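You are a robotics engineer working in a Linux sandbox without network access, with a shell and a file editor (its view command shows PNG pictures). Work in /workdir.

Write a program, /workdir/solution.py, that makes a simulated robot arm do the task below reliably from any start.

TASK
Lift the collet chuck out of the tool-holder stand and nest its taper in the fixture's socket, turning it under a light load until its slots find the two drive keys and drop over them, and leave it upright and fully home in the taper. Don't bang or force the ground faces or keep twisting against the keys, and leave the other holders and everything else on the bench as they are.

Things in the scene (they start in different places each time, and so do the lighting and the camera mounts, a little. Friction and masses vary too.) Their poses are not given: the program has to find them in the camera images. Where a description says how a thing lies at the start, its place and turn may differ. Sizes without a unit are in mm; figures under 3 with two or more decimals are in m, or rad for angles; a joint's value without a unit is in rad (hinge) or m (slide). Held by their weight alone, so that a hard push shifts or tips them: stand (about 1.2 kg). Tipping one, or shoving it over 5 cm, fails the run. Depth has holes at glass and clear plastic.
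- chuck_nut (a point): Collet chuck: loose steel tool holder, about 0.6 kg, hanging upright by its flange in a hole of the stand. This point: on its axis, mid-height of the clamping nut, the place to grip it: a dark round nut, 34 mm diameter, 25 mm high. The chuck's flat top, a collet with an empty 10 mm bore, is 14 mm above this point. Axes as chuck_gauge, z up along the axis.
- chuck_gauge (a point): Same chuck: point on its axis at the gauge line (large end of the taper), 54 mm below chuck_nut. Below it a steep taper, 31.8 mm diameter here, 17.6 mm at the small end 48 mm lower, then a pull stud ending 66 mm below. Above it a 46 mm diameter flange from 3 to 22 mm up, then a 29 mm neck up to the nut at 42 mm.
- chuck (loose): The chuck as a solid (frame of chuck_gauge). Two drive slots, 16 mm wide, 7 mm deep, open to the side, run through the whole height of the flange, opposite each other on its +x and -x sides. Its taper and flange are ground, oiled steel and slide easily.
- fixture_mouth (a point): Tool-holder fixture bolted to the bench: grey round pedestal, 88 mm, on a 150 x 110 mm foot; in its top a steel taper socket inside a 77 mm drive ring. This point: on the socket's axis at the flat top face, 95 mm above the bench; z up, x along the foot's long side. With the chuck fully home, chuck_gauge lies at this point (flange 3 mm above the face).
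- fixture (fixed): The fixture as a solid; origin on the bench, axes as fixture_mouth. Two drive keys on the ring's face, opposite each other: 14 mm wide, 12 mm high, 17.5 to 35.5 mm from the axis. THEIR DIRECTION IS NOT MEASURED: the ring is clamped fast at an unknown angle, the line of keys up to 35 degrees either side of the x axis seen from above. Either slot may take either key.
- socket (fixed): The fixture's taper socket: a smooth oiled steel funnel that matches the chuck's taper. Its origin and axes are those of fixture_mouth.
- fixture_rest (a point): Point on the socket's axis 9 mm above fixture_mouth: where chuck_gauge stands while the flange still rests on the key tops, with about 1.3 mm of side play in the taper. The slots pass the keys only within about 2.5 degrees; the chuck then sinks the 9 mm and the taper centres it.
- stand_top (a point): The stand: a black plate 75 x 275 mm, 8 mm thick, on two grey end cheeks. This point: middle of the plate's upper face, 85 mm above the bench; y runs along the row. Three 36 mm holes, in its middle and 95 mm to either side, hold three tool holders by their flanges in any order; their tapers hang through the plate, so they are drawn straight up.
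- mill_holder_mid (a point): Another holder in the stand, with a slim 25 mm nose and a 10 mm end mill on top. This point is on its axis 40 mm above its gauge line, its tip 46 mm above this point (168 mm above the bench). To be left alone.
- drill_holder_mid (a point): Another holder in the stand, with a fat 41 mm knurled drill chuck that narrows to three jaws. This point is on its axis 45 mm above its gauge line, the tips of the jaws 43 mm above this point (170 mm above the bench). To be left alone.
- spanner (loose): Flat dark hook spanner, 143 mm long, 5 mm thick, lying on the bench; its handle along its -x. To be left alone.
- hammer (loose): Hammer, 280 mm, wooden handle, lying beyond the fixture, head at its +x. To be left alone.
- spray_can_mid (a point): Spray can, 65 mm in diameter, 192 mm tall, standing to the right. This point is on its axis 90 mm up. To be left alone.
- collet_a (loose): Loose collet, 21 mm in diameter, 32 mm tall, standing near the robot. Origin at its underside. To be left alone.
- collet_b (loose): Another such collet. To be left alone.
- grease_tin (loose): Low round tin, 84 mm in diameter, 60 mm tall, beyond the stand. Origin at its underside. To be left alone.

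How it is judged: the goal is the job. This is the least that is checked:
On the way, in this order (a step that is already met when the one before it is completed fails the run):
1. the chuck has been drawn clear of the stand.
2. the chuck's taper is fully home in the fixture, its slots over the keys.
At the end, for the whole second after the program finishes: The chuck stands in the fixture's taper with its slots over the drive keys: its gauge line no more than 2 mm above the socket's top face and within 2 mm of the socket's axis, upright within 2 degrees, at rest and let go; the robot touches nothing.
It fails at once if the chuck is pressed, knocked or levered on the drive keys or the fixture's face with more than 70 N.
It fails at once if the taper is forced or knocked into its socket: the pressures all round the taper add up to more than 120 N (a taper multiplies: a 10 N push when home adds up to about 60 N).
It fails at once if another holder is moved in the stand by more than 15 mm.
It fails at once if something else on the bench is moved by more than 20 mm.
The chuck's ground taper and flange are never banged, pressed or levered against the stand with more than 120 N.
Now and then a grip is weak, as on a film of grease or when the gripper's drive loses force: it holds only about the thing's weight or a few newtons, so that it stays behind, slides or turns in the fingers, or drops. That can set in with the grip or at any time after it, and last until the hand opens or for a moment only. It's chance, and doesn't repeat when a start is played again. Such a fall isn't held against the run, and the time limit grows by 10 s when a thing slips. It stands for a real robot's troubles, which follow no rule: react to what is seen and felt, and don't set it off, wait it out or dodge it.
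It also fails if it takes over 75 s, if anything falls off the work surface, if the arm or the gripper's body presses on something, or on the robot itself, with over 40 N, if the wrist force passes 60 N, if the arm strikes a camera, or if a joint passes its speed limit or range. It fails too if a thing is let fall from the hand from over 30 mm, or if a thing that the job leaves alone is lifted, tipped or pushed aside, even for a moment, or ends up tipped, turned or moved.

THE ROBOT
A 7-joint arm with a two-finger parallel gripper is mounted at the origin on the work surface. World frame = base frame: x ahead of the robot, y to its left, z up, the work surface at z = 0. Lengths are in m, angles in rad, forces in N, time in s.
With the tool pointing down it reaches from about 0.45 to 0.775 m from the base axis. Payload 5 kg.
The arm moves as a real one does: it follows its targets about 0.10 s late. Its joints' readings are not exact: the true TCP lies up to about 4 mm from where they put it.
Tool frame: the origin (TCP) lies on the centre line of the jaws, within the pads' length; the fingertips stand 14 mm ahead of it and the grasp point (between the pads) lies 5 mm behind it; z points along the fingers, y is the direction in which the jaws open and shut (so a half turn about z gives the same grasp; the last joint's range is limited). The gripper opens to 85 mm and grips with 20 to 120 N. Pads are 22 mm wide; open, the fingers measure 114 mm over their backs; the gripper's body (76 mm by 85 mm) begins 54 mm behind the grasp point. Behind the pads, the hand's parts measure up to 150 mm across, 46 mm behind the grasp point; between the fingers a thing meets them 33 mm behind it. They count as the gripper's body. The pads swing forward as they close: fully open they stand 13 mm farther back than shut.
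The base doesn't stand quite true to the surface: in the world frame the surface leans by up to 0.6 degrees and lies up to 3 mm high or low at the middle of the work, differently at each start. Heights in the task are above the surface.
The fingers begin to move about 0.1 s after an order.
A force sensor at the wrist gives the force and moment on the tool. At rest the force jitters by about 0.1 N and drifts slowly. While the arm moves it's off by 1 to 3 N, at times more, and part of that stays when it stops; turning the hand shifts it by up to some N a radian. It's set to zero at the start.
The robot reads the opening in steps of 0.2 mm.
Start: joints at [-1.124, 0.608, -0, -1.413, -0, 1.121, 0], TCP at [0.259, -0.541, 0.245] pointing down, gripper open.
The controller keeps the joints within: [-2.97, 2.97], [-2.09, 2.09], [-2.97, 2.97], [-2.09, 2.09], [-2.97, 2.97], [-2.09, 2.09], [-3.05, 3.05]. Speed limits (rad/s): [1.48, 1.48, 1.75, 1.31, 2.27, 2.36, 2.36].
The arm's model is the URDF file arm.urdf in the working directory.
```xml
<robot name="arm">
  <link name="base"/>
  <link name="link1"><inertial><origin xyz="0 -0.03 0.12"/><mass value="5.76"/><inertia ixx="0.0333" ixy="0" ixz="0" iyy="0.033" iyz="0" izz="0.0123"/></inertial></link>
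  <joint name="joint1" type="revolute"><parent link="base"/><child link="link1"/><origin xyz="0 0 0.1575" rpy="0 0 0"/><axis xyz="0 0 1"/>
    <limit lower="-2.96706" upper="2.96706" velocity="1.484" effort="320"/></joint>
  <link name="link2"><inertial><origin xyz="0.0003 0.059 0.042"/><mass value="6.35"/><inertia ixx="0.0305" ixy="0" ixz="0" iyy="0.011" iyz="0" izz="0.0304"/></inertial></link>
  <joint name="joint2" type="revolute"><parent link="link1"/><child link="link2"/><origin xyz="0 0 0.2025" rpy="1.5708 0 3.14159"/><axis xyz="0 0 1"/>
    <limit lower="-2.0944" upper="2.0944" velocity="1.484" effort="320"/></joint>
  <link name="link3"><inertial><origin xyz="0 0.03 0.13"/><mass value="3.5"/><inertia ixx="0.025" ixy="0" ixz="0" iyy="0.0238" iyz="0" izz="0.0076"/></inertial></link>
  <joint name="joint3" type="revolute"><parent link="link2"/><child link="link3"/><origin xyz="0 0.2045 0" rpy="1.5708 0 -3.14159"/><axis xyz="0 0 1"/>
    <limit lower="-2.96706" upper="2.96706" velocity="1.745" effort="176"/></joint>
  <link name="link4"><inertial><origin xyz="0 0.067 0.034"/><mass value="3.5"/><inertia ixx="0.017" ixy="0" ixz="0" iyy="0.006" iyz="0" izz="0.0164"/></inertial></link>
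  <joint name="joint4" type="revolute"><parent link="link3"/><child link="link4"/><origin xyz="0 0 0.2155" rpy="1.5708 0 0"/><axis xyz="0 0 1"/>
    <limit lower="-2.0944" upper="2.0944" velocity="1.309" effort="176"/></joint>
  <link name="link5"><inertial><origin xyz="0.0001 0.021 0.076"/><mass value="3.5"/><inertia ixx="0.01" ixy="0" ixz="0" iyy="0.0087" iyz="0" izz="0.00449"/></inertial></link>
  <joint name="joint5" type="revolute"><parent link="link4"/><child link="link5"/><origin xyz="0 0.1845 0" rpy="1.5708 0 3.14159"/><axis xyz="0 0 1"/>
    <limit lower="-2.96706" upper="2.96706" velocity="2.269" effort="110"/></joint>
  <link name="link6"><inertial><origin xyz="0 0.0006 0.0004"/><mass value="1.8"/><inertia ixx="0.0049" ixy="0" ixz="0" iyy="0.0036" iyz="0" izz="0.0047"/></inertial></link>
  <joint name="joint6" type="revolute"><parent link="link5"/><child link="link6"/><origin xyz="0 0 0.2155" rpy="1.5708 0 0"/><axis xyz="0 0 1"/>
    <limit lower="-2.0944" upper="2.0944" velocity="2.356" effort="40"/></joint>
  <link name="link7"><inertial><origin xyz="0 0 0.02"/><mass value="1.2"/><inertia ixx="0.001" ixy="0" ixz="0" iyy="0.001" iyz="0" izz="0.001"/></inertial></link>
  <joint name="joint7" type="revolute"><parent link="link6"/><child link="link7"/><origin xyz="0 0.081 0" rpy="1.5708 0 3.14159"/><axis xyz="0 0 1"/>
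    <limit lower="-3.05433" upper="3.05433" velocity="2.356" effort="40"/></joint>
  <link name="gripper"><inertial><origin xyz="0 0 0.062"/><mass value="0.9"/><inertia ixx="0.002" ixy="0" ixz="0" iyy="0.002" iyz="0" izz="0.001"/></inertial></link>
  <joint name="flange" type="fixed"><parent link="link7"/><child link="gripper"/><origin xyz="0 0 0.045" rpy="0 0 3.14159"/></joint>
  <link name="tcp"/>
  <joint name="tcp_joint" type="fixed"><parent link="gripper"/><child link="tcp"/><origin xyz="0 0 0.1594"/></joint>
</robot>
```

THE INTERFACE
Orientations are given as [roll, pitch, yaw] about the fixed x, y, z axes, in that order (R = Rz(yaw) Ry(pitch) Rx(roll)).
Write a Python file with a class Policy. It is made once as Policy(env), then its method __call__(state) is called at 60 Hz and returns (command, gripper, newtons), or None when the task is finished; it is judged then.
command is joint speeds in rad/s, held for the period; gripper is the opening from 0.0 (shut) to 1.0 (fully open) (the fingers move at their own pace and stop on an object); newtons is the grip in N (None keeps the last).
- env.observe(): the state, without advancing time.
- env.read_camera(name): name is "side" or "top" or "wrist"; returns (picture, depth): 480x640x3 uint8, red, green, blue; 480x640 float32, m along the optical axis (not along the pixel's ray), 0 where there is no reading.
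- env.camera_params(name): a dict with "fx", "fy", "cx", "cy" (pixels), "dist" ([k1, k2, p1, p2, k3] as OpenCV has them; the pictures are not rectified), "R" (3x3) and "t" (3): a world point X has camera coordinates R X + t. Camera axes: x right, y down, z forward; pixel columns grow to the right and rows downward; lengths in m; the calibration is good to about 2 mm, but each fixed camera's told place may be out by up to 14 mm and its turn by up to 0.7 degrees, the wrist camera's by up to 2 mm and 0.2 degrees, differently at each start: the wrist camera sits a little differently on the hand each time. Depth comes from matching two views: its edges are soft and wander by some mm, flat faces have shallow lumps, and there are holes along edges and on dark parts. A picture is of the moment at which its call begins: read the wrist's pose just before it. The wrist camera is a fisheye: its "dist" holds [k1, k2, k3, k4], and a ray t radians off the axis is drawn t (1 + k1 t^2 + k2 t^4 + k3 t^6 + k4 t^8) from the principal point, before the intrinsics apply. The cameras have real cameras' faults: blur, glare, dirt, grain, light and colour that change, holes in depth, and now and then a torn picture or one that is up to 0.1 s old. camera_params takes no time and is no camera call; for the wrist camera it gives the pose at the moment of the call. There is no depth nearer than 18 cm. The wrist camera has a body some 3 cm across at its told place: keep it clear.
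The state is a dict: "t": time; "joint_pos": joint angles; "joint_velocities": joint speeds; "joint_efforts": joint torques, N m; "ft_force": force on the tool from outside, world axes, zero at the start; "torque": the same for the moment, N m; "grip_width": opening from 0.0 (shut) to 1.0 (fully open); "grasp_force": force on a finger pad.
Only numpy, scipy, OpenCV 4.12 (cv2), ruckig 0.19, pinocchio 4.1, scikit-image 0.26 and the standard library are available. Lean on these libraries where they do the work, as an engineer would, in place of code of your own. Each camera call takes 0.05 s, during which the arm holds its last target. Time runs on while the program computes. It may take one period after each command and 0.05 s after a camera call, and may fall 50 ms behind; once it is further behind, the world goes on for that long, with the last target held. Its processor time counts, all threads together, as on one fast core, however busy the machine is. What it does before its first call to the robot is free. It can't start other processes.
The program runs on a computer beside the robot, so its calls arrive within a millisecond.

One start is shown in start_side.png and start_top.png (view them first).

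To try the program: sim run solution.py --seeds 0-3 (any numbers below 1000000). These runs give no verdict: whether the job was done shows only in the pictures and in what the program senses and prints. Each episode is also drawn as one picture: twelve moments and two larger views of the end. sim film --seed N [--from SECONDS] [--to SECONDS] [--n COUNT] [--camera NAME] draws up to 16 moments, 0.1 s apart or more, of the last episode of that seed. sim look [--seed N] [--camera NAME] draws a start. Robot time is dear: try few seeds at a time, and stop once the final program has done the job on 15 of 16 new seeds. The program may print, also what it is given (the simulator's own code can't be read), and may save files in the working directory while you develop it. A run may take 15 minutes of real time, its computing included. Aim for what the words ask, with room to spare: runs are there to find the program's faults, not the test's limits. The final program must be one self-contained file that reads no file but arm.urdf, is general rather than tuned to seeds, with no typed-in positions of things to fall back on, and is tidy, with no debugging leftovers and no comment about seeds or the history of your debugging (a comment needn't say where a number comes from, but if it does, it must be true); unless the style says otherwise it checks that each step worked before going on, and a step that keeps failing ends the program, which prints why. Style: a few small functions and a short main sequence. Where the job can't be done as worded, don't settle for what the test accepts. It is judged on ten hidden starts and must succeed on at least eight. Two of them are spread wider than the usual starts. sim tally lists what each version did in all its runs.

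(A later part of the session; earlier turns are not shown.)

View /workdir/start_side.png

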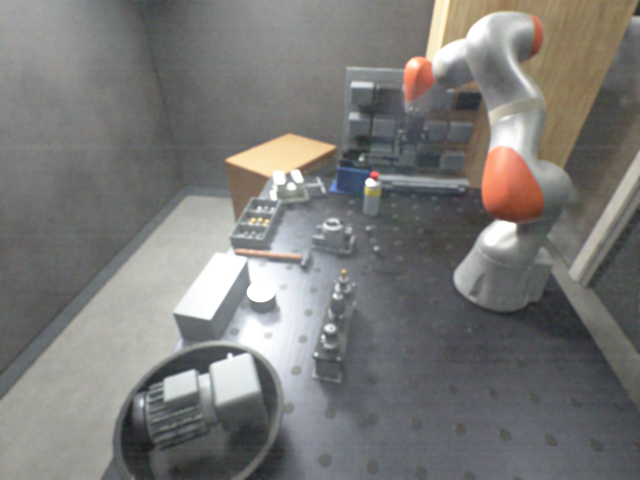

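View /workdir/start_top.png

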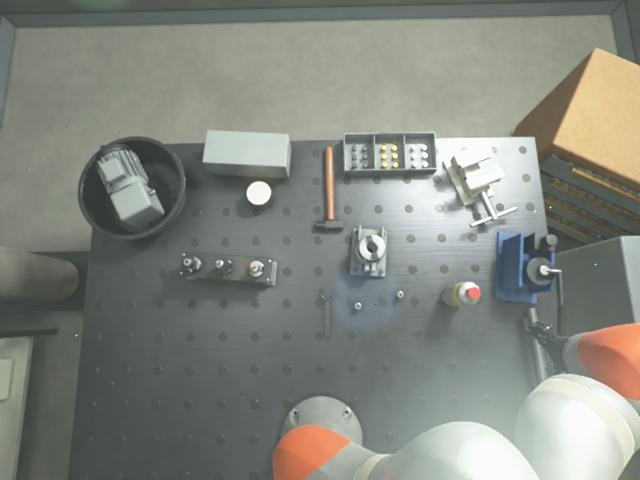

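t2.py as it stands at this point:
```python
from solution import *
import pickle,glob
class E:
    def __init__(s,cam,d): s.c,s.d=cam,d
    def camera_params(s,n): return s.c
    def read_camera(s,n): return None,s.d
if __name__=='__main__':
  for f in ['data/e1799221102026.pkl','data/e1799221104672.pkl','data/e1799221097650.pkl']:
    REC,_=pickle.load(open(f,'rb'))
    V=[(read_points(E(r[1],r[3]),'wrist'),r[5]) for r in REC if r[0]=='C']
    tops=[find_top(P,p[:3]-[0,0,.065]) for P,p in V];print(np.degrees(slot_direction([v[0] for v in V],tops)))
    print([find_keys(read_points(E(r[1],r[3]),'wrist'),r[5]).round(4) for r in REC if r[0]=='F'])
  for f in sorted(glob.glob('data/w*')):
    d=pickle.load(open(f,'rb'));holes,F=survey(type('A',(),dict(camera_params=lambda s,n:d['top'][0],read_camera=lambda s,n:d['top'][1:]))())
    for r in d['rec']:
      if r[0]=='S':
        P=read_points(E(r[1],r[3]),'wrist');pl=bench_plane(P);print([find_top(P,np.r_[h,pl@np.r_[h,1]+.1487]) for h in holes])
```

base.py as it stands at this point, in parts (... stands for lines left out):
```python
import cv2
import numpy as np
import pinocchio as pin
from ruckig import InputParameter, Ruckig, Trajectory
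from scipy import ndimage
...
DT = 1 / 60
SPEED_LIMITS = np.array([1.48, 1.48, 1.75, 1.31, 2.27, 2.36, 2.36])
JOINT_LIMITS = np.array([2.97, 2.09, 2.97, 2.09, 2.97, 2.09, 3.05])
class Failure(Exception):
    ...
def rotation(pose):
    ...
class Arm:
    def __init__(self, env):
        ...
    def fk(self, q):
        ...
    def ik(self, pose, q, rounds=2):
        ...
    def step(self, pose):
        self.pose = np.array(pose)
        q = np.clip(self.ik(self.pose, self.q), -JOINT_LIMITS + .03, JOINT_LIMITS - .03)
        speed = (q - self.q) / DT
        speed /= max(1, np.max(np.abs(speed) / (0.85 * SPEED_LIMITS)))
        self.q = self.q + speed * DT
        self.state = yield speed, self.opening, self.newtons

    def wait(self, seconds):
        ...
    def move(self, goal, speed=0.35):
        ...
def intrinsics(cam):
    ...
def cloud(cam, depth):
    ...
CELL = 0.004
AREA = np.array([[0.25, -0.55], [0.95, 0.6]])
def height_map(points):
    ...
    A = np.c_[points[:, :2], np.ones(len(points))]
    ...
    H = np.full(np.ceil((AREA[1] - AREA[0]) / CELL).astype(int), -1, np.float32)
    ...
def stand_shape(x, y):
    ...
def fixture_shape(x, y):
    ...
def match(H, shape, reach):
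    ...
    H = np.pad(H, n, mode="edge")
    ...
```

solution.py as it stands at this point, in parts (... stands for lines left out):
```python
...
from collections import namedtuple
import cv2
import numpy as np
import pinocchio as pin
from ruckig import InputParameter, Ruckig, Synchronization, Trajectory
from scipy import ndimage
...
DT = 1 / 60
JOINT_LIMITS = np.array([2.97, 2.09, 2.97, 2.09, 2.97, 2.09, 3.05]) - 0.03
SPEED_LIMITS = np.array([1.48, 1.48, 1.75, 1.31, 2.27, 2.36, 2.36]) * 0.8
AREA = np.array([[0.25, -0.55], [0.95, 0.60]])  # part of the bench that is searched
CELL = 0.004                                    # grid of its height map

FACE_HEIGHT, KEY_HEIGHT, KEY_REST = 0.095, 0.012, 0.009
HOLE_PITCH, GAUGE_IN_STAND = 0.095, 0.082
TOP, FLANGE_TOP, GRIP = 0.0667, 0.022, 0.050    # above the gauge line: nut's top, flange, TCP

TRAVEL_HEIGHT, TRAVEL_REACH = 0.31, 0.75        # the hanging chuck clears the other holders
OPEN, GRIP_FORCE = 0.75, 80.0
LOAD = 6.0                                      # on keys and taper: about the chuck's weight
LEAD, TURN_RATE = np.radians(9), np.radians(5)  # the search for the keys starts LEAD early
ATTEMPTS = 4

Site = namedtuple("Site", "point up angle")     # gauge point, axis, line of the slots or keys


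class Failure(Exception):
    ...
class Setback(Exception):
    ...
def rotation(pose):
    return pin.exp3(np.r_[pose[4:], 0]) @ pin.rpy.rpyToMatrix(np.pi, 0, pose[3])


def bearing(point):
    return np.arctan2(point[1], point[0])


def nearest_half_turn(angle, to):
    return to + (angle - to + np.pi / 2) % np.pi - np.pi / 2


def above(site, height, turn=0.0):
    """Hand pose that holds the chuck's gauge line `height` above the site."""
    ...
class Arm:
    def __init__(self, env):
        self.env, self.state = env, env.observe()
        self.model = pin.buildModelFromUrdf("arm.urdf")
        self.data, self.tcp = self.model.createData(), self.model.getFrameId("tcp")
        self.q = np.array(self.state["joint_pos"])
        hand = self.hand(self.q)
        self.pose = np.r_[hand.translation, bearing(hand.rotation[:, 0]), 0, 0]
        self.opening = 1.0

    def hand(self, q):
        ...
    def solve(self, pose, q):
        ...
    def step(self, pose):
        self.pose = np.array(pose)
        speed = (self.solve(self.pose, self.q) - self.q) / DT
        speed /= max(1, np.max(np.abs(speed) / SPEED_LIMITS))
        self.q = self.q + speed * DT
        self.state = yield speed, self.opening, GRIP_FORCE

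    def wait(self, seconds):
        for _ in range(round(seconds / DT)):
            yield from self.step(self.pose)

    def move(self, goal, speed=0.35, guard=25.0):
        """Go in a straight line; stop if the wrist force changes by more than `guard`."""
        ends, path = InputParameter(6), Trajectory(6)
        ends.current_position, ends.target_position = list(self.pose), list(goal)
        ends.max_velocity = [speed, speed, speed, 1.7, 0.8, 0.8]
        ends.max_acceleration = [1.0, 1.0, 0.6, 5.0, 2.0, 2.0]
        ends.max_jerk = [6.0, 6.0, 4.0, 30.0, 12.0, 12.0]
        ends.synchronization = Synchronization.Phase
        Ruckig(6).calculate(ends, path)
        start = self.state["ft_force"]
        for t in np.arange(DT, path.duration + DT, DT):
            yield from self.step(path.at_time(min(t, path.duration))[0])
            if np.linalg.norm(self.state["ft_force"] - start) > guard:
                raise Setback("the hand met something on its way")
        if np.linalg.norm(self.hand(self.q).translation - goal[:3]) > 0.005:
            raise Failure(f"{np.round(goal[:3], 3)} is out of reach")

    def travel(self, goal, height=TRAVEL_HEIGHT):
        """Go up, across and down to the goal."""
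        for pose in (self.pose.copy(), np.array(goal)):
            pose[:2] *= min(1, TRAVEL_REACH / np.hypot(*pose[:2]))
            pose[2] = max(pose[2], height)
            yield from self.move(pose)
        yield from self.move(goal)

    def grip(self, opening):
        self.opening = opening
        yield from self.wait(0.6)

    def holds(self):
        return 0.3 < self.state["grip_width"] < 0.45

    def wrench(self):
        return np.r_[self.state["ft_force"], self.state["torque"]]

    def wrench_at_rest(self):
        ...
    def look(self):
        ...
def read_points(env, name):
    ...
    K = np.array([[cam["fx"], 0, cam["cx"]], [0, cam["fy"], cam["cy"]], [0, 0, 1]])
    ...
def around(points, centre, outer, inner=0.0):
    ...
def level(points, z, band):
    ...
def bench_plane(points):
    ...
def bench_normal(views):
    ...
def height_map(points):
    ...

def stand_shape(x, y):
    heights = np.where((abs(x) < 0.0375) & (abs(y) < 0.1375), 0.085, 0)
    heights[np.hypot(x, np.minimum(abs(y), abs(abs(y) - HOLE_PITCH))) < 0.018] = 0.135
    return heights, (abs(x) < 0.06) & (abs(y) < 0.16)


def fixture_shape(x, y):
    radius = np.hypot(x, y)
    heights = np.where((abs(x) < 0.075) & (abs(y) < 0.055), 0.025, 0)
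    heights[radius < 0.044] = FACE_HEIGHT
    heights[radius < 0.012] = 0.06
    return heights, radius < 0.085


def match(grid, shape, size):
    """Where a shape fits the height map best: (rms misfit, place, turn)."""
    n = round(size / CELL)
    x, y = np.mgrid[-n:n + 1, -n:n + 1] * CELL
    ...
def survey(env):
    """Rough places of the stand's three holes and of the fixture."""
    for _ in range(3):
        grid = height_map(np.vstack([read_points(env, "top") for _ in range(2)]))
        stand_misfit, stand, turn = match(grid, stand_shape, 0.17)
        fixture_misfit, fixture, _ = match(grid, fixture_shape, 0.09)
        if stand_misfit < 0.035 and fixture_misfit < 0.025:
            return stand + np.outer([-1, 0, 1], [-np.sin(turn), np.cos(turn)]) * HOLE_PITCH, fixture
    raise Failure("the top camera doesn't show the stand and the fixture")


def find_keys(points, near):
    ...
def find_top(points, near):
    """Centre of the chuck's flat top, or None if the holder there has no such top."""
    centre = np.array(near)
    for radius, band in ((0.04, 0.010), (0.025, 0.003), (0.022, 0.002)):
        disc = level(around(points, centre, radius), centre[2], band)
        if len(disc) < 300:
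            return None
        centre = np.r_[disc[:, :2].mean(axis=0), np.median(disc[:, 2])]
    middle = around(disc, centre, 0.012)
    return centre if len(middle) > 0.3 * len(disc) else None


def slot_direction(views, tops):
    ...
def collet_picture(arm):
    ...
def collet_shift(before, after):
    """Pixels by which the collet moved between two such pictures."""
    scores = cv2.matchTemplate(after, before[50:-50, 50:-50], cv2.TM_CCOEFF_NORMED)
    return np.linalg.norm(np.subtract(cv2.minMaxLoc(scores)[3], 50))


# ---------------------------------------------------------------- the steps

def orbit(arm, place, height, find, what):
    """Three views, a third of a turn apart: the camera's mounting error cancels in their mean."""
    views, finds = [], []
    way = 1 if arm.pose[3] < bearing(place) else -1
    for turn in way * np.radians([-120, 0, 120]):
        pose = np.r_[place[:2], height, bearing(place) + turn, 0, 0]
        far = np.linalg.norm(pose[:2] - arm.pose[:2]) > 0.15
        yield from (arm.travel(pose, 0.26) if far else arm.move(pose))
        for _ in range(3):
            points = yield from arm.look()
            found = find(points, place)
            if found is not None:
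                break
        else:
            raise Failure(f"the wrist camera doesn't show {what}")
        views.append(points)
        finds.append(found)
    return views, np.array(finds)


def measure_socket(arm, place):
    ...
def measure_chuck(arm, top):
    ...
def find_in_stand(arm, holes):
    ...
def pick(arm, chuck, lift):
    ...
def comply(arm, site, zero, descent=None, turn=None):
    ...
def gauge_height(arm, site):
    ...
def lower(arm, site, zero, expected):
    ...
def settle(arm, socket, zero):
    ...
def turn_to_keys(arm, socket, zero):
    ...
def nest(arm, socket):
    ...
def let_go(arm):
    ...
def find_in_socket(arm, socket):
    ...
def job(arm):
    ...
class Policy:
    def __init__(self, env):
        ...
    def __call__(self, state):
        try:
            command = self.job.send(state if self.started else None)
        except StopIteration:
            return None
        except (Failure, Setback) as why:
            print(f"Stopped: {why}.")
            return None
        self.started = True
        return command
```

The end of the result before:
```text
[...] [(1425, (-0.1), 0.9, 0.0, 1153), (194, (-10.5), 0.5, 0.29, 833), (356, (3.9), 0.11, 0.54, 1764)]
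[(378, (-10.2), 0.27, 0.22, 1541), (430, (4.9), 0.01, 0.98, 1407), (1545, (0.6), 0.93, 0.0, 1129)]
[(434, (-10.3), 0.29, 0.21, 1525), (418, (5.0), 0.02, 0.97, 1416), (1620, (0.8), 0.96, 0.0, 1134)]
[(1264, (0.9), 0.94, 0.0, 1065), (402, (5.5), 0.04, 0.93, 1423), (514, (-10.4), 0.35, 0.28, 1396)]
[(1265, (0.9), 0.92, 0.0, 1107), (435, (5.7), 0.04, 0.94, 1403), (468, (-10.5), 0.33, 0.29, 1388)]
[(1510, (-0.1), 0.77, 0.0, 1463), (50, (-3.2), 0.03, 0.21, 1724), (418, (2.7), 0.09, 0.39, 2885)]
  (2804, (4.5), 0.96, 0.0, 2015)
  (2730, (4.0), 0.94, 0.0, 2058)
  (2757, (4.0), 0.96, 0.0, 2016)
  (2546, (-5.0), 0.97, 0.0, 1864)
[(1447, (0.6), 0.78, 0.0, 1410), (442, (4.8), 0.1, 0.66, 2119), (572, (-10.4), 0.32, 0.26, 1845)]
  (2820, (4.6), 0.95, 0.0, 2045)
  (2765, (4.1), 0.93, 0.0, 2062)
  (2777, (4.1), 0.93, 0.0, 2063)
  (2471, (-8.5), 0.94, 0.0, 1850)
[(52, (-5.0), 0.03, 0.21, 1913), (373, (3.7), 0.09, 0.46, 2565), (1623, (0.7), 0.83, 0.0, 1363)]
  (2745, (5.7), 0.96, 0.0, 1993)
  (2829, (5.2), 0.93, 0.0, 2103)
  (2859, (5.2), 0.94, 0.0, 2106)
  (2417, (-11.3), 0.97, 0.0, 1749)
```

```bash
cd /workdir; python3 - <<'E'
s=open('solution.py').read()
s=s.replace('''    middle = around(disc, centre, 0.012)
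    return centre if len(middle) > 0.3 * len(disc) else None''','''    rise = around(points, centre, 0.013)[:, 2] - centre[2]
    flat = len(rise) > 200 and np.mean(abs(rise) < 0.002) > 0.6 and np.mean(rise > 0.003) < 0.1
    return centre if flat else None''').replace("np.radians(9), np","np.radians(10), np").replace("  # the search for the keys starts LEAD early"," # the search for the keys starts LEAD early")
open('solution.py','w').write(s)
E
cat solution.py hooks.py > dev.py; sim run dev.py --seeds 4-9
```

```text
seed 4: ran (42.08 s, 0.64 s of it while the program computed)
  peaks (forces smoothed over 0.04 s; joint_speed as a share of its limit): {'wrist_N': 8.31, 'joint_speed': 0.8}
  printed:
    DBG pick 6.85459744867854 1.4142135623730951
    DBG pick 6.933049025377382 1.4142135623730951
    DBG rest 0.009908225293406944 33.6
    DBG turned -2.7500000000000835
    DBG home 0.0003394019909577356 [-0.3  -0.96  6.03 -0.3   0.11  0.01]
    DBG gap -0.00029426240529283054
    The chuck is home in the fixture.
    data/r21392814.pkl
seed 5: ran (41.73 s, 0.36 s of it while the program computed)
  peaks (forces smoothed over 0.04 s; joint_speed as a share of its limit): {'wrist_N': 7.69, 'joint_speed': 0.8}
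  printed:
    DBG pick 6.283440912087602 0.0
    DBG pick 6.234037161508987 1.0
    DBG rest 0.009606547356685868 33.1583
    DBG turned -2.1666666666667567
    DBG home 8.73719256741512e-06 [ 0.13 -0.55  6.02 -0.13 -0.03  0.  ]
    DBG gap -0.0005222006425254361
    The chuck is home in the fixture.
    data/r21394599.pkl
seed 6: ran (42.53 s, 0.75 s of it while the program computed)
  peaks (forces smoothed over 0.04 s; joint_speed as a share of its limit): {'wrist_N': 10.23, 'joint_speed': 0.8}
  printed:
    DBG pick 5.642467374065161 0.0
    DBG pick 5.650964800227044 1.0
    DBG rest 0.010036984947504796 34.1583
    DBG turned -2.5833333333334187
    DBG home 0.0005285922476008509 [-0.76 -0.42  6.11 -0.01  0.22  0.  ]
    DBG gap -0.00016291812917892945
    The chuck is home in the fixture.
    data/r21393225.pkl
seed 7: ran (41.0 s, 0.6 s of it while the program computed)
  peaks (forces smoothed over 0.04 s; joint_speed as a share of its limit): {'wrist_N': 8.63, 'joint_speed': 0.8}
  printed:
    DBG pick 6.743236707001043 0.0
    DBG pick 6.635905121653591 1.0
    DBG rest 0.009850941267752517 32.5167
    DBG turned -2.2500000000000573
    DBG home 0.0002626671905274214 [ 0.37  0.8   6.03  0.26 -0.07  0.01]
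    DBG gap -0.00043104490511576554
    The chuck is home in the fixture.
    data/r21393796.pkl
seed 8: ran (41.52 s, 0.72 s of it while the program computed)
  peaks (forces smoothed over 0.04 s; joint_speed as a share of its limit): {'wrist_N': 8.83, 'joint_speed': 0.8}
  printed:
    DBG pick 7.239195957280739 1.0
    DBG pick 7.28587896547181 1.4142135623730951
    DBG rest 0.009784767835751301 33.0833
    DBG turned -2.666666666666751
    DBG home 0.00021759239512203488 [ 0.42 -1.12  6.07 -0.26 -0.01 -0.01]
    DBG gap -0.0007121578751997787
    The chuck is home in the fixture.
    data/r21494803.pkl
seed 9: ran (41.98 s, 0.55 s of it while the program computed)
  peaks (forces smoothed over 0.04 s; joint_speed as a share of its limit): {'wrist_N': 8.82, 'joint_speed': 0.8}
  printed:
    DBG pick 4.900088898245629 1.4142135623730951
    DBG pick 4.836995745843968 1.4142135623730951
    DBG rest 0.009621101407668545 33.5
    DBG turned -1.9166666666666434
    DBG home 2.666134835065115e-05 [-0.15 -0.87  6.01 -0.36  0.12  0.  ]
    DBG gap -0.000635823029953686
    The chuck is home in the fixture.
    data/r21493732.pkl
seed 4 drawn, picture: /workdir/pics/film_17_4.png
seed 5 drawn, picture: /workdir/pics/film_17_5.png
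seed 6 drawn, picture: /workdir/pics/film_17_6.png
seed 7 drawn, picture: /workdir/pics/film_17_7.png
seed 8 drawn, picture: /workdir/pics/film_17_8.png
seed 9 drawn, picture: /workdir/pics/film_17_9.png
6 run
```

```bash
cd /workdir; python3 plot.py data/r21393225.pkl 19 43; cat > tl.py <<'E'
import pickle,sys
R,L=pickle.load(open(sys.argv[1],'rb'))
print([(round(L[i][1]['t'],1),L[i][0]) for i in range(1,len(L)) if L[i][0]!=L[i-1][0]])
E
python3 tl.py data/r21393225.pkl
```

View /workdir/m.png

View /workdir/pics/film_17_6.png

```text
[(0.8, 'measure_socket/orbit'), (8.4, 'find_in_stand/travel'), (11.6, 'find_in_stand/look'), (12.0, 'measure_chuck/orbit'), (18.4, 'pick/move'), (21.4, 'pick/wrench_at_rest'), (21.8, 'pick/grip'), (22.4, 'pick/move'), (22.9, 'pick/wrench_at_rest'), (23.3, 'pick/move'), (24.1, 'pick/wrench_at_rest'), (24.5, 'move'), (25.2, 'travel/move'), (28.9, 'nest/move'), (30.1, 'nest/wrench_at_rest'), (30.4, 'nest/lower'), (33.8, 'nest/settle'), (34.2, 'nest/turn_to_keys'), (35.7, 'nest/settle'), (38.7, 'let_go/grip'), (39.3, 'let_go/move'), (40.4, 'find_in_socket/travel'), (40.8, 'find_in_socket/look')]
```

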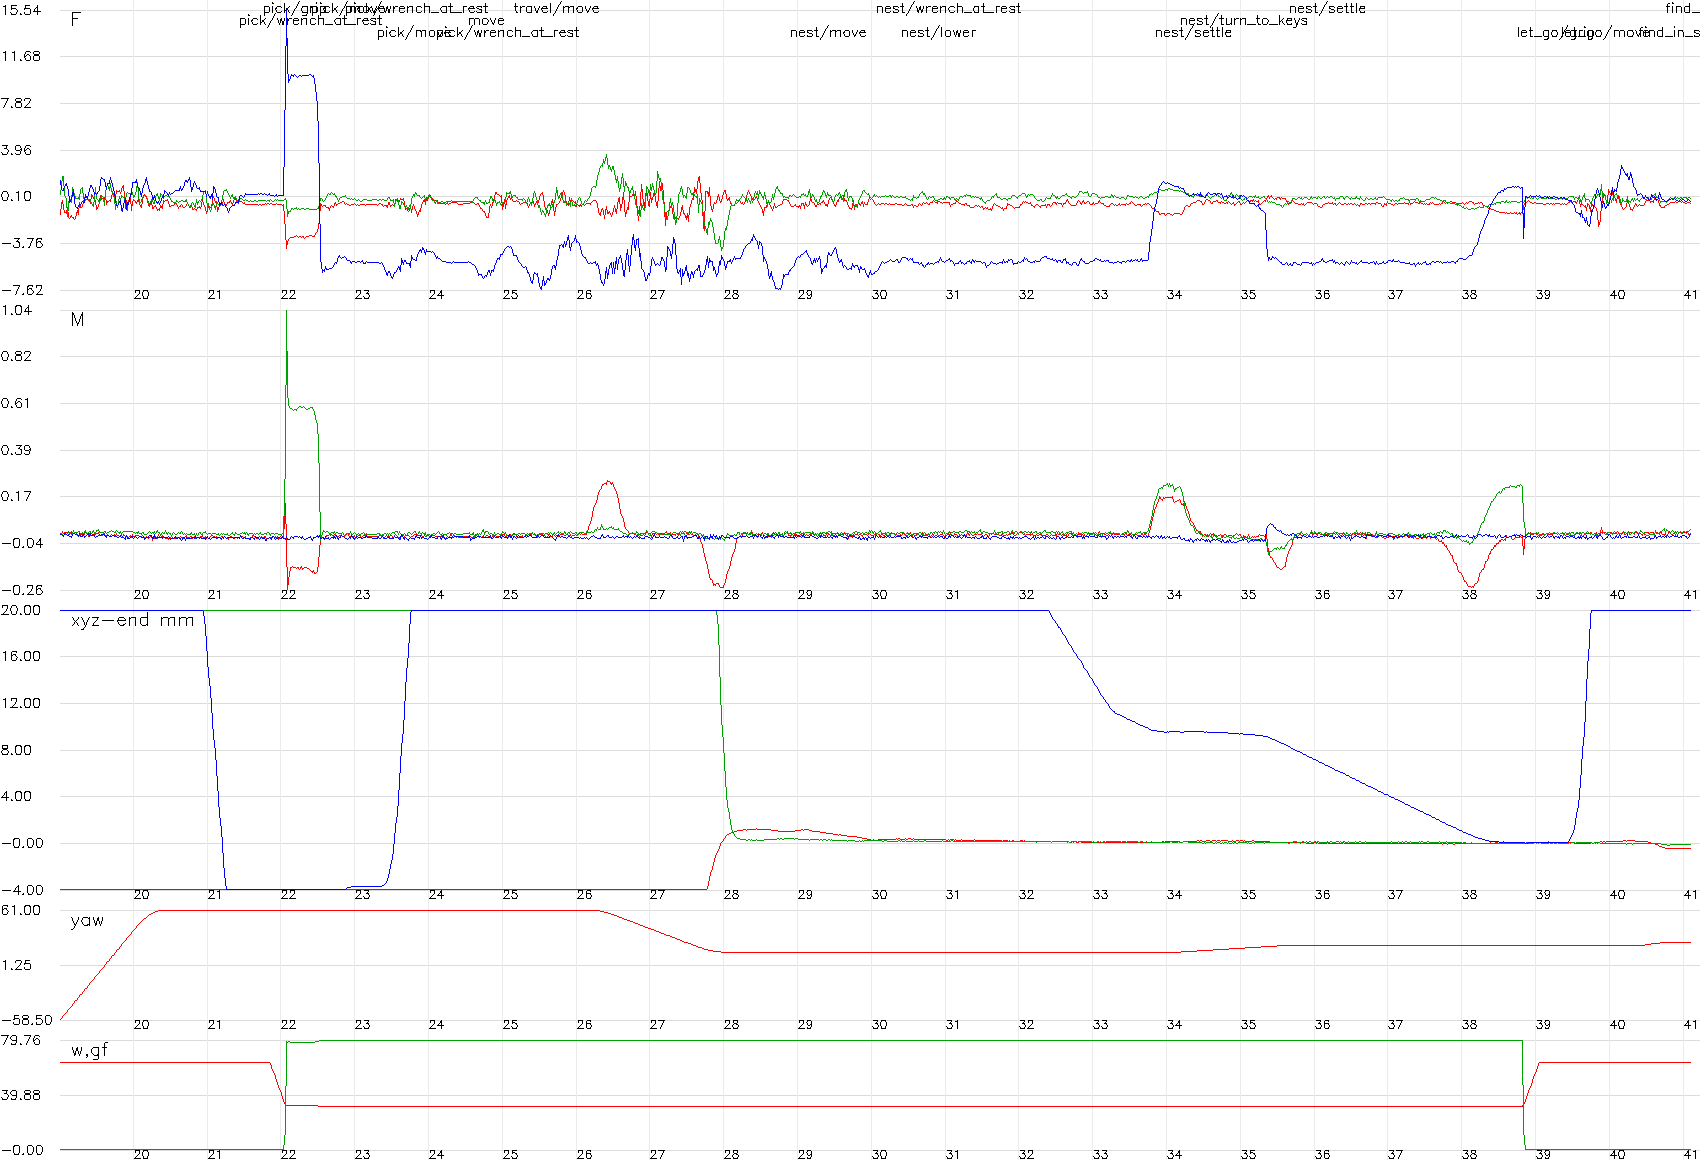

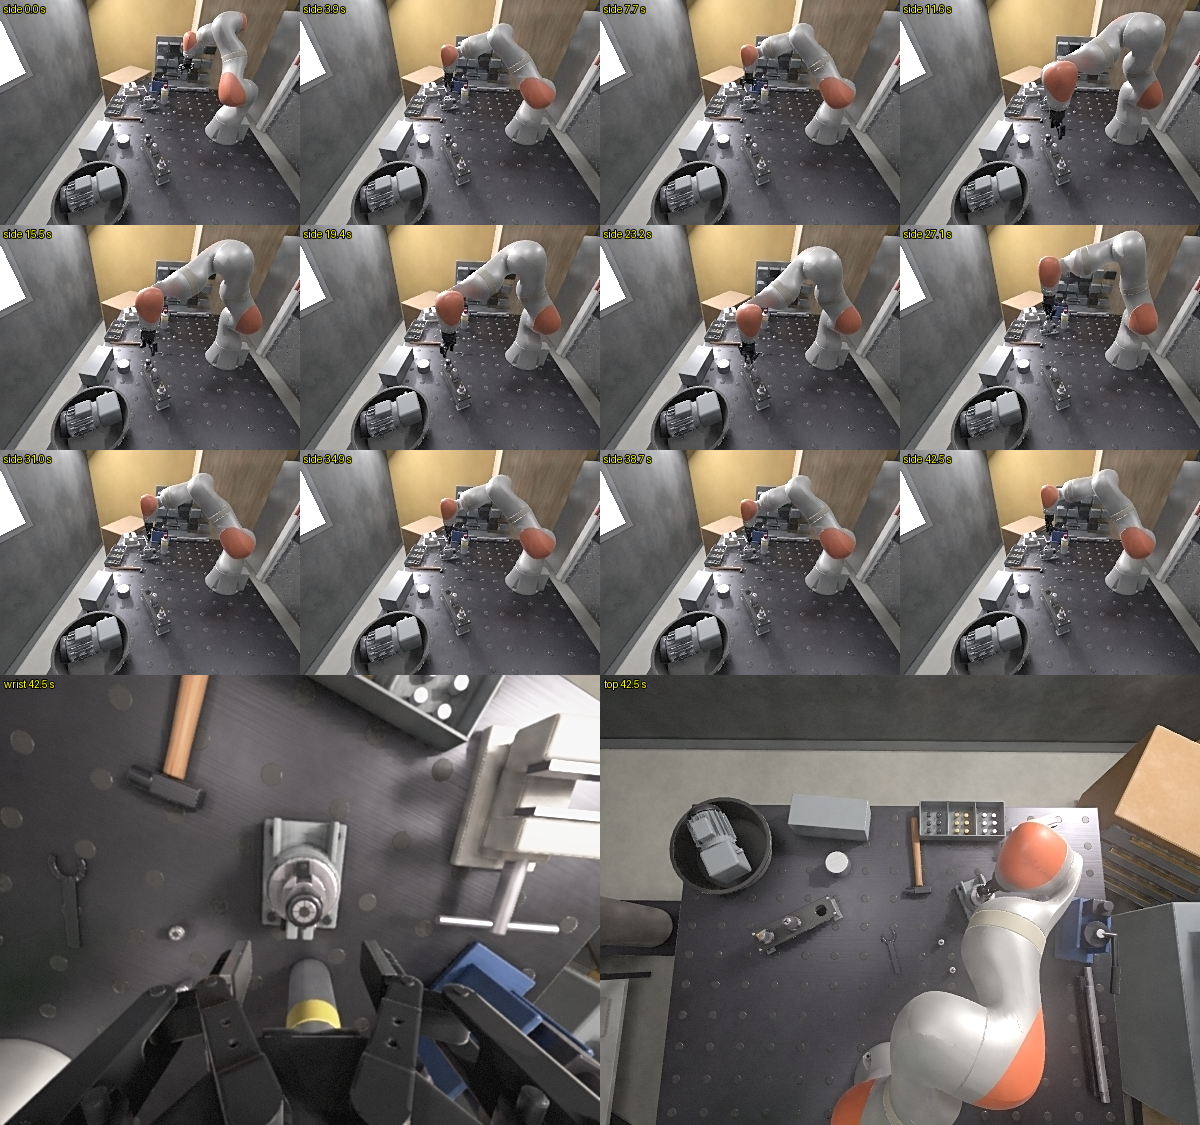

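```bash
cd /workdir; python3 - <<'E'
s=open('solution.py').read()
def rep(a,b):
    global s
    assert s.count(a)==1,a
    s=s.replace(a,b)
rep('''TRAVEL_HEIGHT, TRAVEL_REACH = 0.31, 0.75        # the hanging chuck clears the other holders
''','''CARRY_HEIGHT, VIEW_HEIGHT = 0.33, 0.25          # the held chuck, or the bare hand, clears it all
TRAVEL_REACH = 0.75                             # the arm's reach up there
''')
rep("self.opening = 1.0\n","self.opening, self.carrying = 1.0, False\n")
rep('''        self.state = yield speed, self.opening, GRIP_FORCE
''','''        self.state = yield speed, self.opening, GRIP_FORCE
        if self.carrying and not 0.3 < self.state["grip_width"] < 0.45:
            raise Setback("the nut isn't between the fingers")
''')
rep('''    def move(self, goal, speed=0.35, guard=25.0):
        """Go in a straight line; stop if the wrist force changes by more than `guard`."""''','''    def glide(self, goal, speed, guard):
        """Go in a straight line; False if stopped by a force of more than `guard`."""''')
rep('''                raise Setback("the hand met something on its way")
''','''                return False
        return True

    def move(self, goal, speed=0.35):
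        if not (yield from self.glide(goal, speed, 25)):
            raise Failure("the hand met something on its way")
''')
rep("def travel(self, goal, height=TRAVEL_HEIGHT):","def travel(self, goal, height):")
rep('''        self.opening = opening
        yield from self.wait(0.6)

    def holds(self):
        return 0.3 < self.state["grip_width"] < 0.45
''','''        self.opening, self.carrying = opening, False
        yield from self.wait(0.6)
        self.carrying = opening == 0
''')
s=s[:s.index("def orbit(")]+'''def distance(a, b):
    return np.linalg.norm(a[:2] - b[:2])


def orbit(arm, place, height, find, what):
    """Three views, a third of a turn apart: the camera's mounting error cancels in their mean."""
    views, finds = [], []
    way = 1 if arm.pose[3] < bearing(place) else -1
    for turn in way * np.radians([-120, 0, 120]):
        for retry in range(3):
            pose = np.r_[place[:2], height + 0.02 * retry, bearing(place) + turn + 0.15 * retry, 0, 0]
            yield from arm.travel(pose, VIEW_HEIGHT if distance(arm.pose, place) > 0.15 else 0)
            points = yield from arm.look()
            if (found := find(points, place)) is not None:
                break
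        else:
            raise Failure(f"the wrist camera doesn't show {what}")
        views.append(points)
        finds.append(found)
    return views, np.array(finds)


def measure_socket(arm, place):
    views, finds = yield from orbit(arm, place, FACE_HEIGHT + 0.115, find_keys, "the drive keys")
    keys = np.median(nearest_half_turn(finds[:, 3], finds[0, 3]))
    return Site(finds[:, :3].mean(axis=0), bench_normal(views), nearest_half_turn(keys, bearing(place)))


def measure_chuck(arm, top):
    views, tops = yield from orbit(arm, top, top[2] + 0.07, find_top, "the chuck's top")
    up, slots = bench_normal(views), slot_direction(views, tops)
    return Site(tops.mean(axis=0) - TOP * up, up, nearest_half_turn(slots, bearing(top)))


def find_in_stand(arm, holes):
    """Top of the chuck hanging in the stand: seen from over the middle, else from over each end."""
    yaw = nearest_half_turn(bearing(holes[2] - holes[0]) + np.pi / 2, bearing(holes[1]))
    for place in holes[[1, 0, 2]]:
        yield from arm.travel(np.r_[place, VIEW_HEIGHT, yaw, 0, 0], VIEW_HEIGHT)
        points = yield from arm.look()
        plane = bench_plane(points)
        for hole in holes:
            top = find_top(points, np.r_[hole, plane @ np.r_[hole, 1] + GAUGE_IN_STAND + TOP])
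            if top is not None:
                return top
    raise Failure("the chuck stands neither in the stand nor in the fixture")


def find_in_socket(arm, socket):
    """Top of the chuck standing in the fixture, else None, and whether it is fully home."""
    for retry in range(3):
        yield from arm.move(np.r_[socket.point[:2], VIEW_HEIGHT, arm.pose[3] + 0.15 * retry, 0, 0])
        points = yield from arm.look()
        top = find_top(points, socket.point + [0, 0, TOP + KEY_REST / 2])
        face = level(around(points, socket.point, 0.036, 0.026), socket.point[2], 0.005)
        if top is not None and len(face):
            gap = top[2] - np.median(face[:, 2]) - TOP
            print(f"The gauge line is seen {gap * 1000:.1f} mm above the fixture's face.")
            return top, gap < 0.002
    return None, False


def gauge_height(arm, site):
    return arm.pose[2] - site.point[2] - GRIP


def comply(arm, site, felt, descent=None, turn=None):
    """One period of giving way to side force; unless told otherwise, to twist and to LOAD too."""
    sideways = np.clip(0.001 * (felt[:2] - np.clip(felt[:2], -1, 1)), -0.01, 0.01)
    if descent is None:
        descent = 0.0005 * (LOAD - felt[2])
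    if turn is None:
        turn = 0.3 * (felt[5] - np.clip(felt[5], -0.03, 0.03))
    yield from arm.step(arm.pose + np.r_[np.r_[sideways, 0] - descent * site.up, turn, 0, 0] * DT)


def lower(arm, site, zero, slow_below):
    """Lower the chuck until something has carried LOAD for a moment."""
    carried, deadline = 0, arm.state["t"] + 10
    while carried < 0.3 and (height := gauge_height(arm, site)) > -0.004:
        if arm.state["t"] > deadline:
            raise Failure("the chuck doesn't come to rest")
        felt = arm.wrench() - zero
        free = height > slow_below and felt[2] < LOAD / 3
        yield from comply(arm, site, felt, descent=0.010 if free else None)
        carried = carried + DT if felt[2] > 0.7 * LOAD else 0


def pick(arm, chuck, lift):
    """Grip the nut and draw the chuck straight up; set it down again if it slides in the grip."""
    arm.opening = OPEN
    yield from arm.move(above(chuck, 0.05))
    if not (yield from arm.glide(above(chuck, 0), 0.08, 10)):
        raise Setback("the fingers met something on their way to the nut")
    empty = yield from arm.wrench_at_rest()
    yield from arm.grip(0)
    gripped = collet_picture(arm)
    for height, speed in ((0.008, 0.03), (lift, 0.10)):
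        yield from arm.move(above(chuck, height), speed)
        held = yield from arm.wrench_at_rest()
        shift = min(collet_shift(gripped, collet_picture(arm)) for _ in range(2))
        if empty[2] - held[2] < LOAD / 2 or shift > 4:
            yield from lower(arm, chuck, empty - [0, 0, LOAD, 0, 0, 0], 0.003)
            raise Setback("the chuck slid in the fingers")


def turn_to_keys(arm, socket, zero):
    """Turn the chuck on the key tops under LOAD until it begins to drop or a key stops it."""
    rest = gauge_height(arm, socket)
    while arm.pose[3] < socket.angle + LEAD:
        felt = arm.wrench() - zero
        if rest - gauge_height(arm, socket) > 0.0013 or abs(felt[5]) > 0.15:
            return
        yield from comply(arm, socket, felt, turn=TURN_RATE)
    raise Setback("the slots weren't felt to find the keys")


def nest(arm, socket):
    """Enter the socket, land on the keys, turn until the slots take them and sink home."""
    if not (yield from arm.glide(above(socket, 0.040, -LEAD), 0.06, 8)):
        yield from arm.move(arm.pose + [0, 0, 0.01, 0, 0, 0], 0.05)
    zero = yield from arm.wrench_at_rest()
    yield from lower(arm, socket, zero, KEY_REST + 0.004)
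    rest = gauge_height(arm, socket)
    if rest > KEY_REST / 2:
        yield from turn_to_keys(arm, socket, zero)
        yield from lower(arm, socket, zero, rest)
        drop = rest - gauge_height(arm, socket)
        print(f"Landed {rest * 1000:.1f} mm up, turned "
              f"{np.degrees(arm.pose[3] - socket.angle + LEAD):.1f} degrees, sank {drop * 1000:.1f} mm.")
        if drop < KEY_REST - 0.002:
            raise Setback("the chuck wasn't felt to sink all the way")


def let_go(arm):
    yield from arm.grip(OPEN)
    yield from arm.move(np.r_[arm.pose[:2], max(arm.pose[2], VIEW_HEIGHT), arm.pose[3:]], 0.15)


def job(arm):
    holes, fixture = survey(arm.env)
    socket = yield from measure_socket(arm, fixture)
    in_socket = None
    for _ in range(ATTEMPTS):
        top = (yield from find_in_stand(arm, holes)) if in_socket is None else in_socket
        chuck = yield from measure_chuck(arm, top)
        try:
            yield from pick(arm, chuck, 0.055 if in_socket is None else 0.020)
            if in_socket is None:
                yield from arm.travel(above(socket, 0.085, -LEAD), CARRY_HEIGHT)
            yield from nest(arm, socket)
        except Setback as why:
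            print(f"At {arm.state['t']:.1f} s {why}.")
        yield from let_go(arm)
        if distance(arm.pose, fixture) < 0.08:
            in_socket, home = yield from find_in_socket(arm, socket)
            if home:
                print("The chuck is home.")
                return
    raise Failure(f"the chuck isn't home after {ATTEMPTS} attempts")


'''+s[s.index("class Policy"):].replace("(Failure, Setback)","Failure")
rep('''        """Go up, across and down to the goal."""
        for pose in (self.pose.copy(), np.array(goal)):
            pose[:2] *= min(1, TRAVEL_REACH / np.hypot(*pose[:2]))
            pose[2] = max(pose[2], height)
            yield from self.move(pose)
''','''        """Go up to `height`, across and down to the goal."""
        for pose in (self.pose.copy(), np.array(goal)):
            pose[:2] *= min(1, TRAVEL_REACH / np.hypot(*pose[:2]))
            pose[2] = height
            yield from self.move(pose)
''')
rep('''            yield from arm.travel(pose, VIEW_HEIGHT if distance(arm.pose, place) > 0.15 else 0)
''','''            far = distance(arm.pose, place) > 0.15
            yield from (arm.travel(pose, VIEW_HEIGHT) if far else arm.move(pose))
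''')
rep('''def distance(a, b):
    return np.linalg.norm(a[:2] - b[:2])


''','')
rep('''def nearest_half_turn''','''def distance(a, b):
    return np.linalg.norm(a[:2] - b[:2])


def nearest_half_turn''')
open('solution.py','w').write(s)
E
cat > t4.py <<'E'
from t2 import *
import solution as S
# margins of the coarse match: best misfit, and best misfit with that place blanked out
for f in sorted(glob.glob('data/r*'))+sorted(glob.glob('data/g*')):
    d=pickle.load(open(f,'rb'))
    T=[(r[1],r[3]) for r in d[0] if r[0]=='top'] if 'data/r' in f else [(p,dd) for p,_,dd in d['top'][:2]]
    g=height_map(np.vstack([read_points(E(*t),'top') for t in T]));out=[]
    for sh,sz in((stand_shape,.17),(fixture_shape,.09)):
        a=match(g,sh,sz);h=g.copy();i,j=((a[1]-AREA[0])/CELL).astype(int);cv2.circle(h,(int(j),int(i)),int(sz/CELL*.9),0,-1);b=match(h,sh,sz)
        out+=[round(a[0],4),a[1].round(2),round(b[0],4),b[1].round(2)]
    print(*out)
# reach of the IK
class Env:
    def observe(s): return dict(joint_pos=[-1.124,.608,0,-1.413,0,1.121,0])
a=Arm(Env())
for r,z in((.40,.13),(.43,.13),(.43,.33),(.75,.33),(.79,.25),(.80,.22),(.81,.13)):
    q=np.array([0,.6,0,-1.4,0,1.1,0.]);p0=np.r_[.6,0,.245,0,0,0]
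    for u in np.r_[np.linspace(0,1,100),np.ones(20)]: q=a.solve(p0+u*(np.r_[r,0,z,0,0,0]-p0),q)
    print(r,z,(a.hand(q).translation-[r,0,z]).round(4),q.round(2))
E
python3 t4.py
```

```text
0.025 [0.56 0.31] 0.0408 [ 0.85 -0.55] 0.0167 [ 0.58 -0.08] 0.0252 [0.73 0.25]
0.0249 [0.5  0.32] 0.0421 [ 0.86 -0.55] 0.018 [ 0.6 -0.3] 0.0252 [0.72 0.19]
0.0269 [0.6  0.27] 0.0414 [ 0.87 -0.55] 0.0162 [ 0.6  -0.13] 0.0328 [0.59 0.38]
0.0279 [0.65 0.18] 0.0426 [ 0.85 -0.55] 0.0173 [ 0.47 -0.34] 0.0327 [0.74 0.26]
0.0235 [0.56 0.19] 0.0397 [ 0.88 -0.55] 0.0174 [ 0.63 -0.22] 0.0326 [0.75 0.22]
0.0234 [0.6 0.1] 0.0419 [ 0.85 -0.55] 0.0172 [ 0.5  -0.26] 0.0299 [0.72 0.2 ]
0.0232 [0.46 0.08] 0.0441 [ 0.86 -0.55] 0.0159 [ 0.59 -0.19] 0.0231 [0.73 0.25]
0.0248 [0.58 0.24] 0.0405 [ 0.87 -0.55] 0.0164 [ 0.6  -0.13] 0.0262 [0.74 0.23]
0.0235 [0.58 0.14] 0.0422 [ 0.86 -0.53] 0.0162 [ 0.59 -0.23] 0.0327 [0.74 0.24]
0.0241 [0.66 0.17] 0.0414 [ 0.87 -0.55] 0.0162 [ 0.6  -0.13] 0.0275 [0.63 0.34]
0.4 0.13 [ 0.0321 -0.      0.0129] [-0.    0.42 -0.   -2.06 -0.    0.61  0.  ]
0.43 0.13 [0. 0. 0.] [-0.    0.47 -0.   -2.03 -0.    0.65  0.  ]
0.43 0.33 [ 0.  0. -0.] [-0.    0.15 -0.   -1.83 -0.    1.16  0.  ]
0.75 0.33 [ 0. -0. -0.] [ 0.    0.99  0.   -0.52  0.    1.63  0.  ]
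0.79 0.25 [ 0. -0.  0.] [ 0.    1.19  0.   -0.32  0.    1.62  0.  ]
0.8 0.22 [-0.  0.  0.] [ 0.    1.26  0.   -0.26  0.    1.62  0.  ]
0.81 0.13 [0. 0. 0.] [ 0.    1.37  0.   -0.28  0.    1.49  0.  ]
```

```bash
cd /workdir; cat > t5.py <<'E'
from t2 import *
def fs(x,y):
    radius = np.hypot(x, y)
    heights = np.select([radius < 0.012, radius < 0.044], [0.075, FACE_HEIGHT], 0.025)
    return heights, (radius < 0.038) | ((radius > 0.053) & (radius < 0.062))
for f in sorted(glob.glob('data/r*'))+sorted(glob.glob('data/g*')):
    d=pickle.load(open(f,'rb'))
    T=[(r[1],r[3]) for r in d[0] if r[0]=='top'] if 'data/r' in f else [(p,dd) for p,_,dd in d['top'][:2]]
    g=height_map(np.vstack([read_points(E(*t),'top') for t in T]));out=[]
    for sh,sz in((fixture_shape,.09),(fs,.065)):
        a=match(g,sh,sz);h=g.copy();i,j=((a[1]-AREA[0])/CELL).astype(int);cv2.circle(h,(int(j),int(i)),20,0,-1);b=match(h,sh,sz)
        out+=[round(a[0],4),a[1].round(3),round(b[0],4),b[1].round(2)]
    print(*out)
E
python3 t5.py
```

```text
0.0167 [ 0.58  -0.084] 0.0252 [0.73 0.25] 0.0145 [ 0.584 -0.084] 0.0286 [0.54 0.22]
0.018 [ 0.596 -0.3  ] 0.0252 [0.72 0.19] 0.0147 [ 0.596 -0.3  ] 0.0283 [0.46 0.41]
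0.0162 [ 0.604 -0.132] 0.0328 [0.59 0.38] 0.015 [ 0.6   -0.132] 0.0295 [0.59 0.38]
0.0173 [ 0.472 -0.34 ] 0.0327 [0.74 0.26] 0.0141 [ 0.472 -0.34 ] 0.0295 [0.74 0.25]
0.0174 [ 0.628 -0.22 ] 0.0326 [0.75 0.22] 0.0144 [ 0.632 -0.22 ] 0.0283 [0.54 0.1 ]
0.0172 [ 0.5   -0.256] 0.0299 [0.72 0.2 ] 0.0144 [ 0.5   -0.256] 0.0305 [0.71 0.19]
0.0159 [ 0.592 -0.188] 0.0231 [0.73 0.25] 0.014 [ 0.592 -0.184] 0.0278 [ 0.48 -0.02]
0.0164 [ 0.596 -0.128] 0.0262 [0.74 0.23] 0.015 [ 0.6   -0.128] 0.0281 [0.56 0.14]
0.0162 [ 0.592 -0.228] 0.0327 [0.74 0.24] 0.014 [ 0.592 -0.232] 0.0282 [0.62 0.24]
0.0162 [ 0.596 -0.132] 0.0275 [0.63 0.34] 0.0149 [ 0.596 -0.132] 0.0315 [0.63 0.33]
```

```bash
cd /workdir; python3 - <<'E'
s=open('solution.py').read()
a=s.index("def fixture_shape");b=s.index("def match")
s=s[:a]+'''def fixture_shape(x, y):
    radius = np.hypot(x, y)
    heights = np.select([radius < 0.012, radius < 0.044], [0.075, FACE_HEIGHT], 0.025)
    return heights, (radius < 0.038) | ((radius > 0.053) & (radius < 0.062))


'''+s[b:]
s=s.replace("fixture_shape, 0.09)","fixture_shape, 0.065)").replace("fixture_misfit < 0.025","fixture_misfit < 0.023").replace("stand_misfit < 0.035","stand_misfit < 0.037")
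open('solution.py','w').write(s)
E
cat > fa.py <<'E'
_step=Arm.step; N=[0]
def step(self,pose):
    # first lift: the fingers ease off for a moment, so that the chuck stays behind
    if self.carrying and N[0]<70:
        N[0]+=1
        o=self.opening; self.opening=0.40 if N[0]<45 else 0
        try: yield from _step(self,pose)
        finally: self.opening=o
    else: yield from _step(self,pose)
Arm.step=step
E
cat > fb.py <<'E'
_mc=measure_chuck
def measure_chuck(arm,top):
    c=yield from _mc(arm,top)
    return c._replace(point=c.point+[.003*np.cos(c.angle),.003*np.sin(c.angle),.015])
collet_shift=lambda a,b:0
E
cat > fc.py <<'E'
_mc=measure_chuck;N=[0]
def measure_chuck(arm,top):
    c=yield from _mc(arm,top);N[0]+=1
    return c._replace(angle=c.angle+(N[0]==1)*.45)
E
i=10; for k in a b c; do cat solution.py f$k.py hooks.py > dev_$k.py; sim run dev_$k.py --seeds $i > out_$k.txt; i=$((i+1)); done; cat out_?.txt
```

```text
seed 10: ran (55.78 s, 0.79 s of it while the program computed)
  peaks (forces smoothed over 0.04 s; joint_speed as a share of its limit): {'wrist_N': 10.28, 'joint_speed': 0.8}
  printed:
    At 22.9 s the chuck slid in the fingers.
    Landed 10.0 mm up, turned 8.6 degrees, sank 9.5 mm.
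    The gauge line is seen -0.1 mm above the fixture's face.
    The chuck is home.
    data/r21769724.pkl
seed 10 drawn, picture: /workdir/pics/film_18_10.png
1 run
seed 11: ran (22.33 s, 0.8 s of it while the program computed)
  peaks (forces smoothed over 0.04 s; joint_speed as a share of its limit): {'wrist_N': 17.66, 'joint_speed': 0.8}
  printed:
    Stopped: the hand met something on its way.
    data/r21816024.pkl
seed 11 drawn, picture: /workdir/pics/film_19_11.png
1 run
seed 12: ran (63.38 s, 0.72 s of it while the program computed)
  peaks (forces smoothed over 0.04 s; joint_speed as a share of its limit): {'wrist_N': 7.04, 'joint_speed': 0.8}
  printed:
    At 36.0 s the slots weren't felt to find the keys.
    The gauge line is seen 9.2 mm above the fixture's face.
    Landed 10.0 mm up, turned 7.8 degrees, sank 9.5 mm.
    The gauge line is seen -0.7 mm above the fixture's face.
    The chuck is home.
    data/r21904462.pkl
seed 12 drawn, picture: /workdir/pics/film_20_12.png
1 run
```

```bash
cd /workdir; python3 plot.py data/r21816024.pkl 18 23; python3 - <<'E'
import pickle,numpy as np
np.set_printoptions(precision=2,suppress=True)
R,L=pickle.load(open('/workdir/data/r21816024.pkl','rb'))
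for l in L[-50::3]+L[-1:]: print(l[0],round(l[1]['t'],2),l[1]['ft_force'],round(l[1]['grip_width']*85,1),l[2][:3]*1000)
E
```

```text
pick/wrench_at_rest 20.17 [ 0.18 -0.04  0.14] 63.7 [447.69 160.64 143.01]
pick/wrench_at_rest 20.22 [0.27 0.07 0.15] 63.7 [447.69 160.64 143.01]
pick/grip 20.27 [ 0.28 -0.03  0.21] 63.7 [447.69 160.64 143.01]
pick/grip 20.32 [ 0.2  -0.04  0.21] 63.7 [447.69 160.64 143.01]
pick/grip 20.37 [ 0.22 -0.01  0.12] 57.9 [447.69 160.64 143.01]
pick/grip 20.42 [0.2  0.01 0.08] 50.6 [447.69 160.64 143.01]
pick/grip 20.47 [0.2  0.   0.05] 43.2 [447.69 160.64 143.01]
pick/grip 20.52 [ 0.25 -0.1   0.16] 35.7 [447.69 160.64 143.01]
pick/grip 20.57 [-4.01 -1.11 21.05] 31.1 [447.69 160.64 143.01]
pick/grip 20.62 [-3.28 -0.85 17.7 ] 31.0 [447.69 160.64 143.01]
pick/grip 20.67 [-3.32 -0.78 17.55] 31.0 [447.69 160.64 143.01]
pick/grip 20.72 [-3.27 -0.8  17.34] 31.0 [447.69 160.64 143.01]
pick/grip 20.77 [-3.29 -0.82 17.44] 31.0 [447.69 160.64 143.01]
pick/grip 20.82 [-3.26 -0.79 17.47] 31.0 [447.69 160.64 143.01]
pick/move 20.92 [-3.29 -0.85 17.39] 31.0 [447.69 160.64 143.1 ]
pick/move 20.97 [-3.01 -0.63 14.47] 31.0 [447.68 160.65 143.68]
pick/move 21.02 [-0.85  0.06 -1.67] 30.8 [447.68 160.66 144.92]
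pick/move 21.03 [ 0.19 -0.04 -7.75] 30.8 [447.68 160.66 145.42]
```

```bash
cd /workdir; python3 - <<'E'
s=open('solution.py').read()
def rep(a,b):
    global s
    assert s.count(a)==1,a
    s=s.replace(a,b)
rep("OPEN, GRIP_FORCE = 0.75, 80.0","OPEN, SOFT_GRIP, FIRM_GRIP = 0.75, 20.0, 80.0")
rep("self.opening, self.carrying = 1.0, False","self.opening, self.newtons, self.carrying = 1.0, SOFT_GRIP, False")
rep("yield speed, self.opening, GRIP_FORCE","yield speed, self.opening, self.newtons")
rep('''    def grip(self, opening):
        self.opening, self.carrying = opening, False
        yield from self.wait(0.6)
        self.carrying = opening == 0

''','')
rep('''def pick(arm''','''def close(arm, chuck, zero):
    """Close softly, then firmly, giving way as the pads swing forward and press on the chuck."""
    arm.opening = 0.0
    for t in np.arange(0, 1.0, DT):
        arm.newtons = float(np.interp(t, [0.45, 0.8], [SOFT_GRIP, FIRM_GRIP]))
        yield from comply(arm, chuck, arm.wrench() - zero)
    arm.carrying = True


def pick(arm''')
rep('''    empty = yield from arm.wrench_at_rest()
    yield from arm.grip(0)
''','''    empty = yield from arm.wrench_at_rest()
    zero = empty - [0, 0, LOAD, 0, 0, 0]
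    yield from close(arm, chuck, zero)
''')
rep("lower(arm, chuck, empty - [0, 0, LOAD, 0, 0, 0], 0.003)","lower(arm, chuck, zero, 0.003)")
rep('''    yield from arm.grip(OPEN)
''','''    arm.opening, arm.carrying = OPEN, False
    yield from arm.wait(0.6)
''')
rep("self.glide(goal, speed, 25)","self.glide(goal, speed, 30)")
open('solution.py','w').write(s)
E
cat solution.py fb.py hooks.py > dev_b.py; sim run dev_b.py --seeds 11;  cat solution.py hooks.py > dev.py; sim run dev.py --seeds 13-15
```

```text
seed 11: ran (38.22 s, 0.37 s of it while the program computed)
  peaks (forces smoothed over 0.04 s; joint_speed as a share of its limit): {'wrist_N': 8.77, 'joint_speed': 0.8}
  printed:
    Landed 33.3 mm up, turned 8.2 degrees, sank 9.5 mm.
    The gauge line is seen -0.6 mm above the fixture's face.
    The chuck is home.
    data/r21986425.pkl
seed 11 drawn, picture: /workdir/pics/film_21_11.png
1 run
seed 13: ran (39.71 s, 0.59 s of it while the program computed)
  peaks (forces smoothed over 0.04 s; joint_speed as a share of its limit): {'wrist_N': 7.32, 'joint_speed': 0.8}
  printed:
    Landed 9.9 mm up, turned 7.1 degrees, sank 9.5 mm.
    The gauge line is seen -0.2 mm above the fixture's face.
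    The chuck is home.
    data/r22047152.pkl
seed 14: ran (40.44 s, 0.49 s of it while the program computed)
  peaks (forces smoothed over 0.04 s; joint_speed as a share of its limit): {'wrist_N': 8.63, 'joint_speed': 0.8}
  printed:
    Landed 9.9 mm up, turned 7.7 degrees, sank 9.5 mm.
    The gauge line is seen -0.5 mm above the fixture's face.
    The chuck is home.
    data/r22050109.pkl
seed 15: ran (40.54 s, 0.49 s of it while the program computed)
  peaks (forces smoothed over 0.04 s; joint_speed as a share of its limit): {'wrist_N': 8.45, 'joint_speed': 0.8}
  printed:
    Landed 9.5 mm up, turned 7.1 degrees, sank 9.5 mm.
    The gauge line is seen -0.6 mm above the fixture's face.
    The chuck is home.
    data/r22048823.pkl
seed 13 drawn, picture: /workdir/pics/film_24_13.png
seed 14 drawn, picture: /workdir/pics/film_24_14.png
seed 15 drawn, picture: /workdir/pics/film_24_15.png
3 run
```

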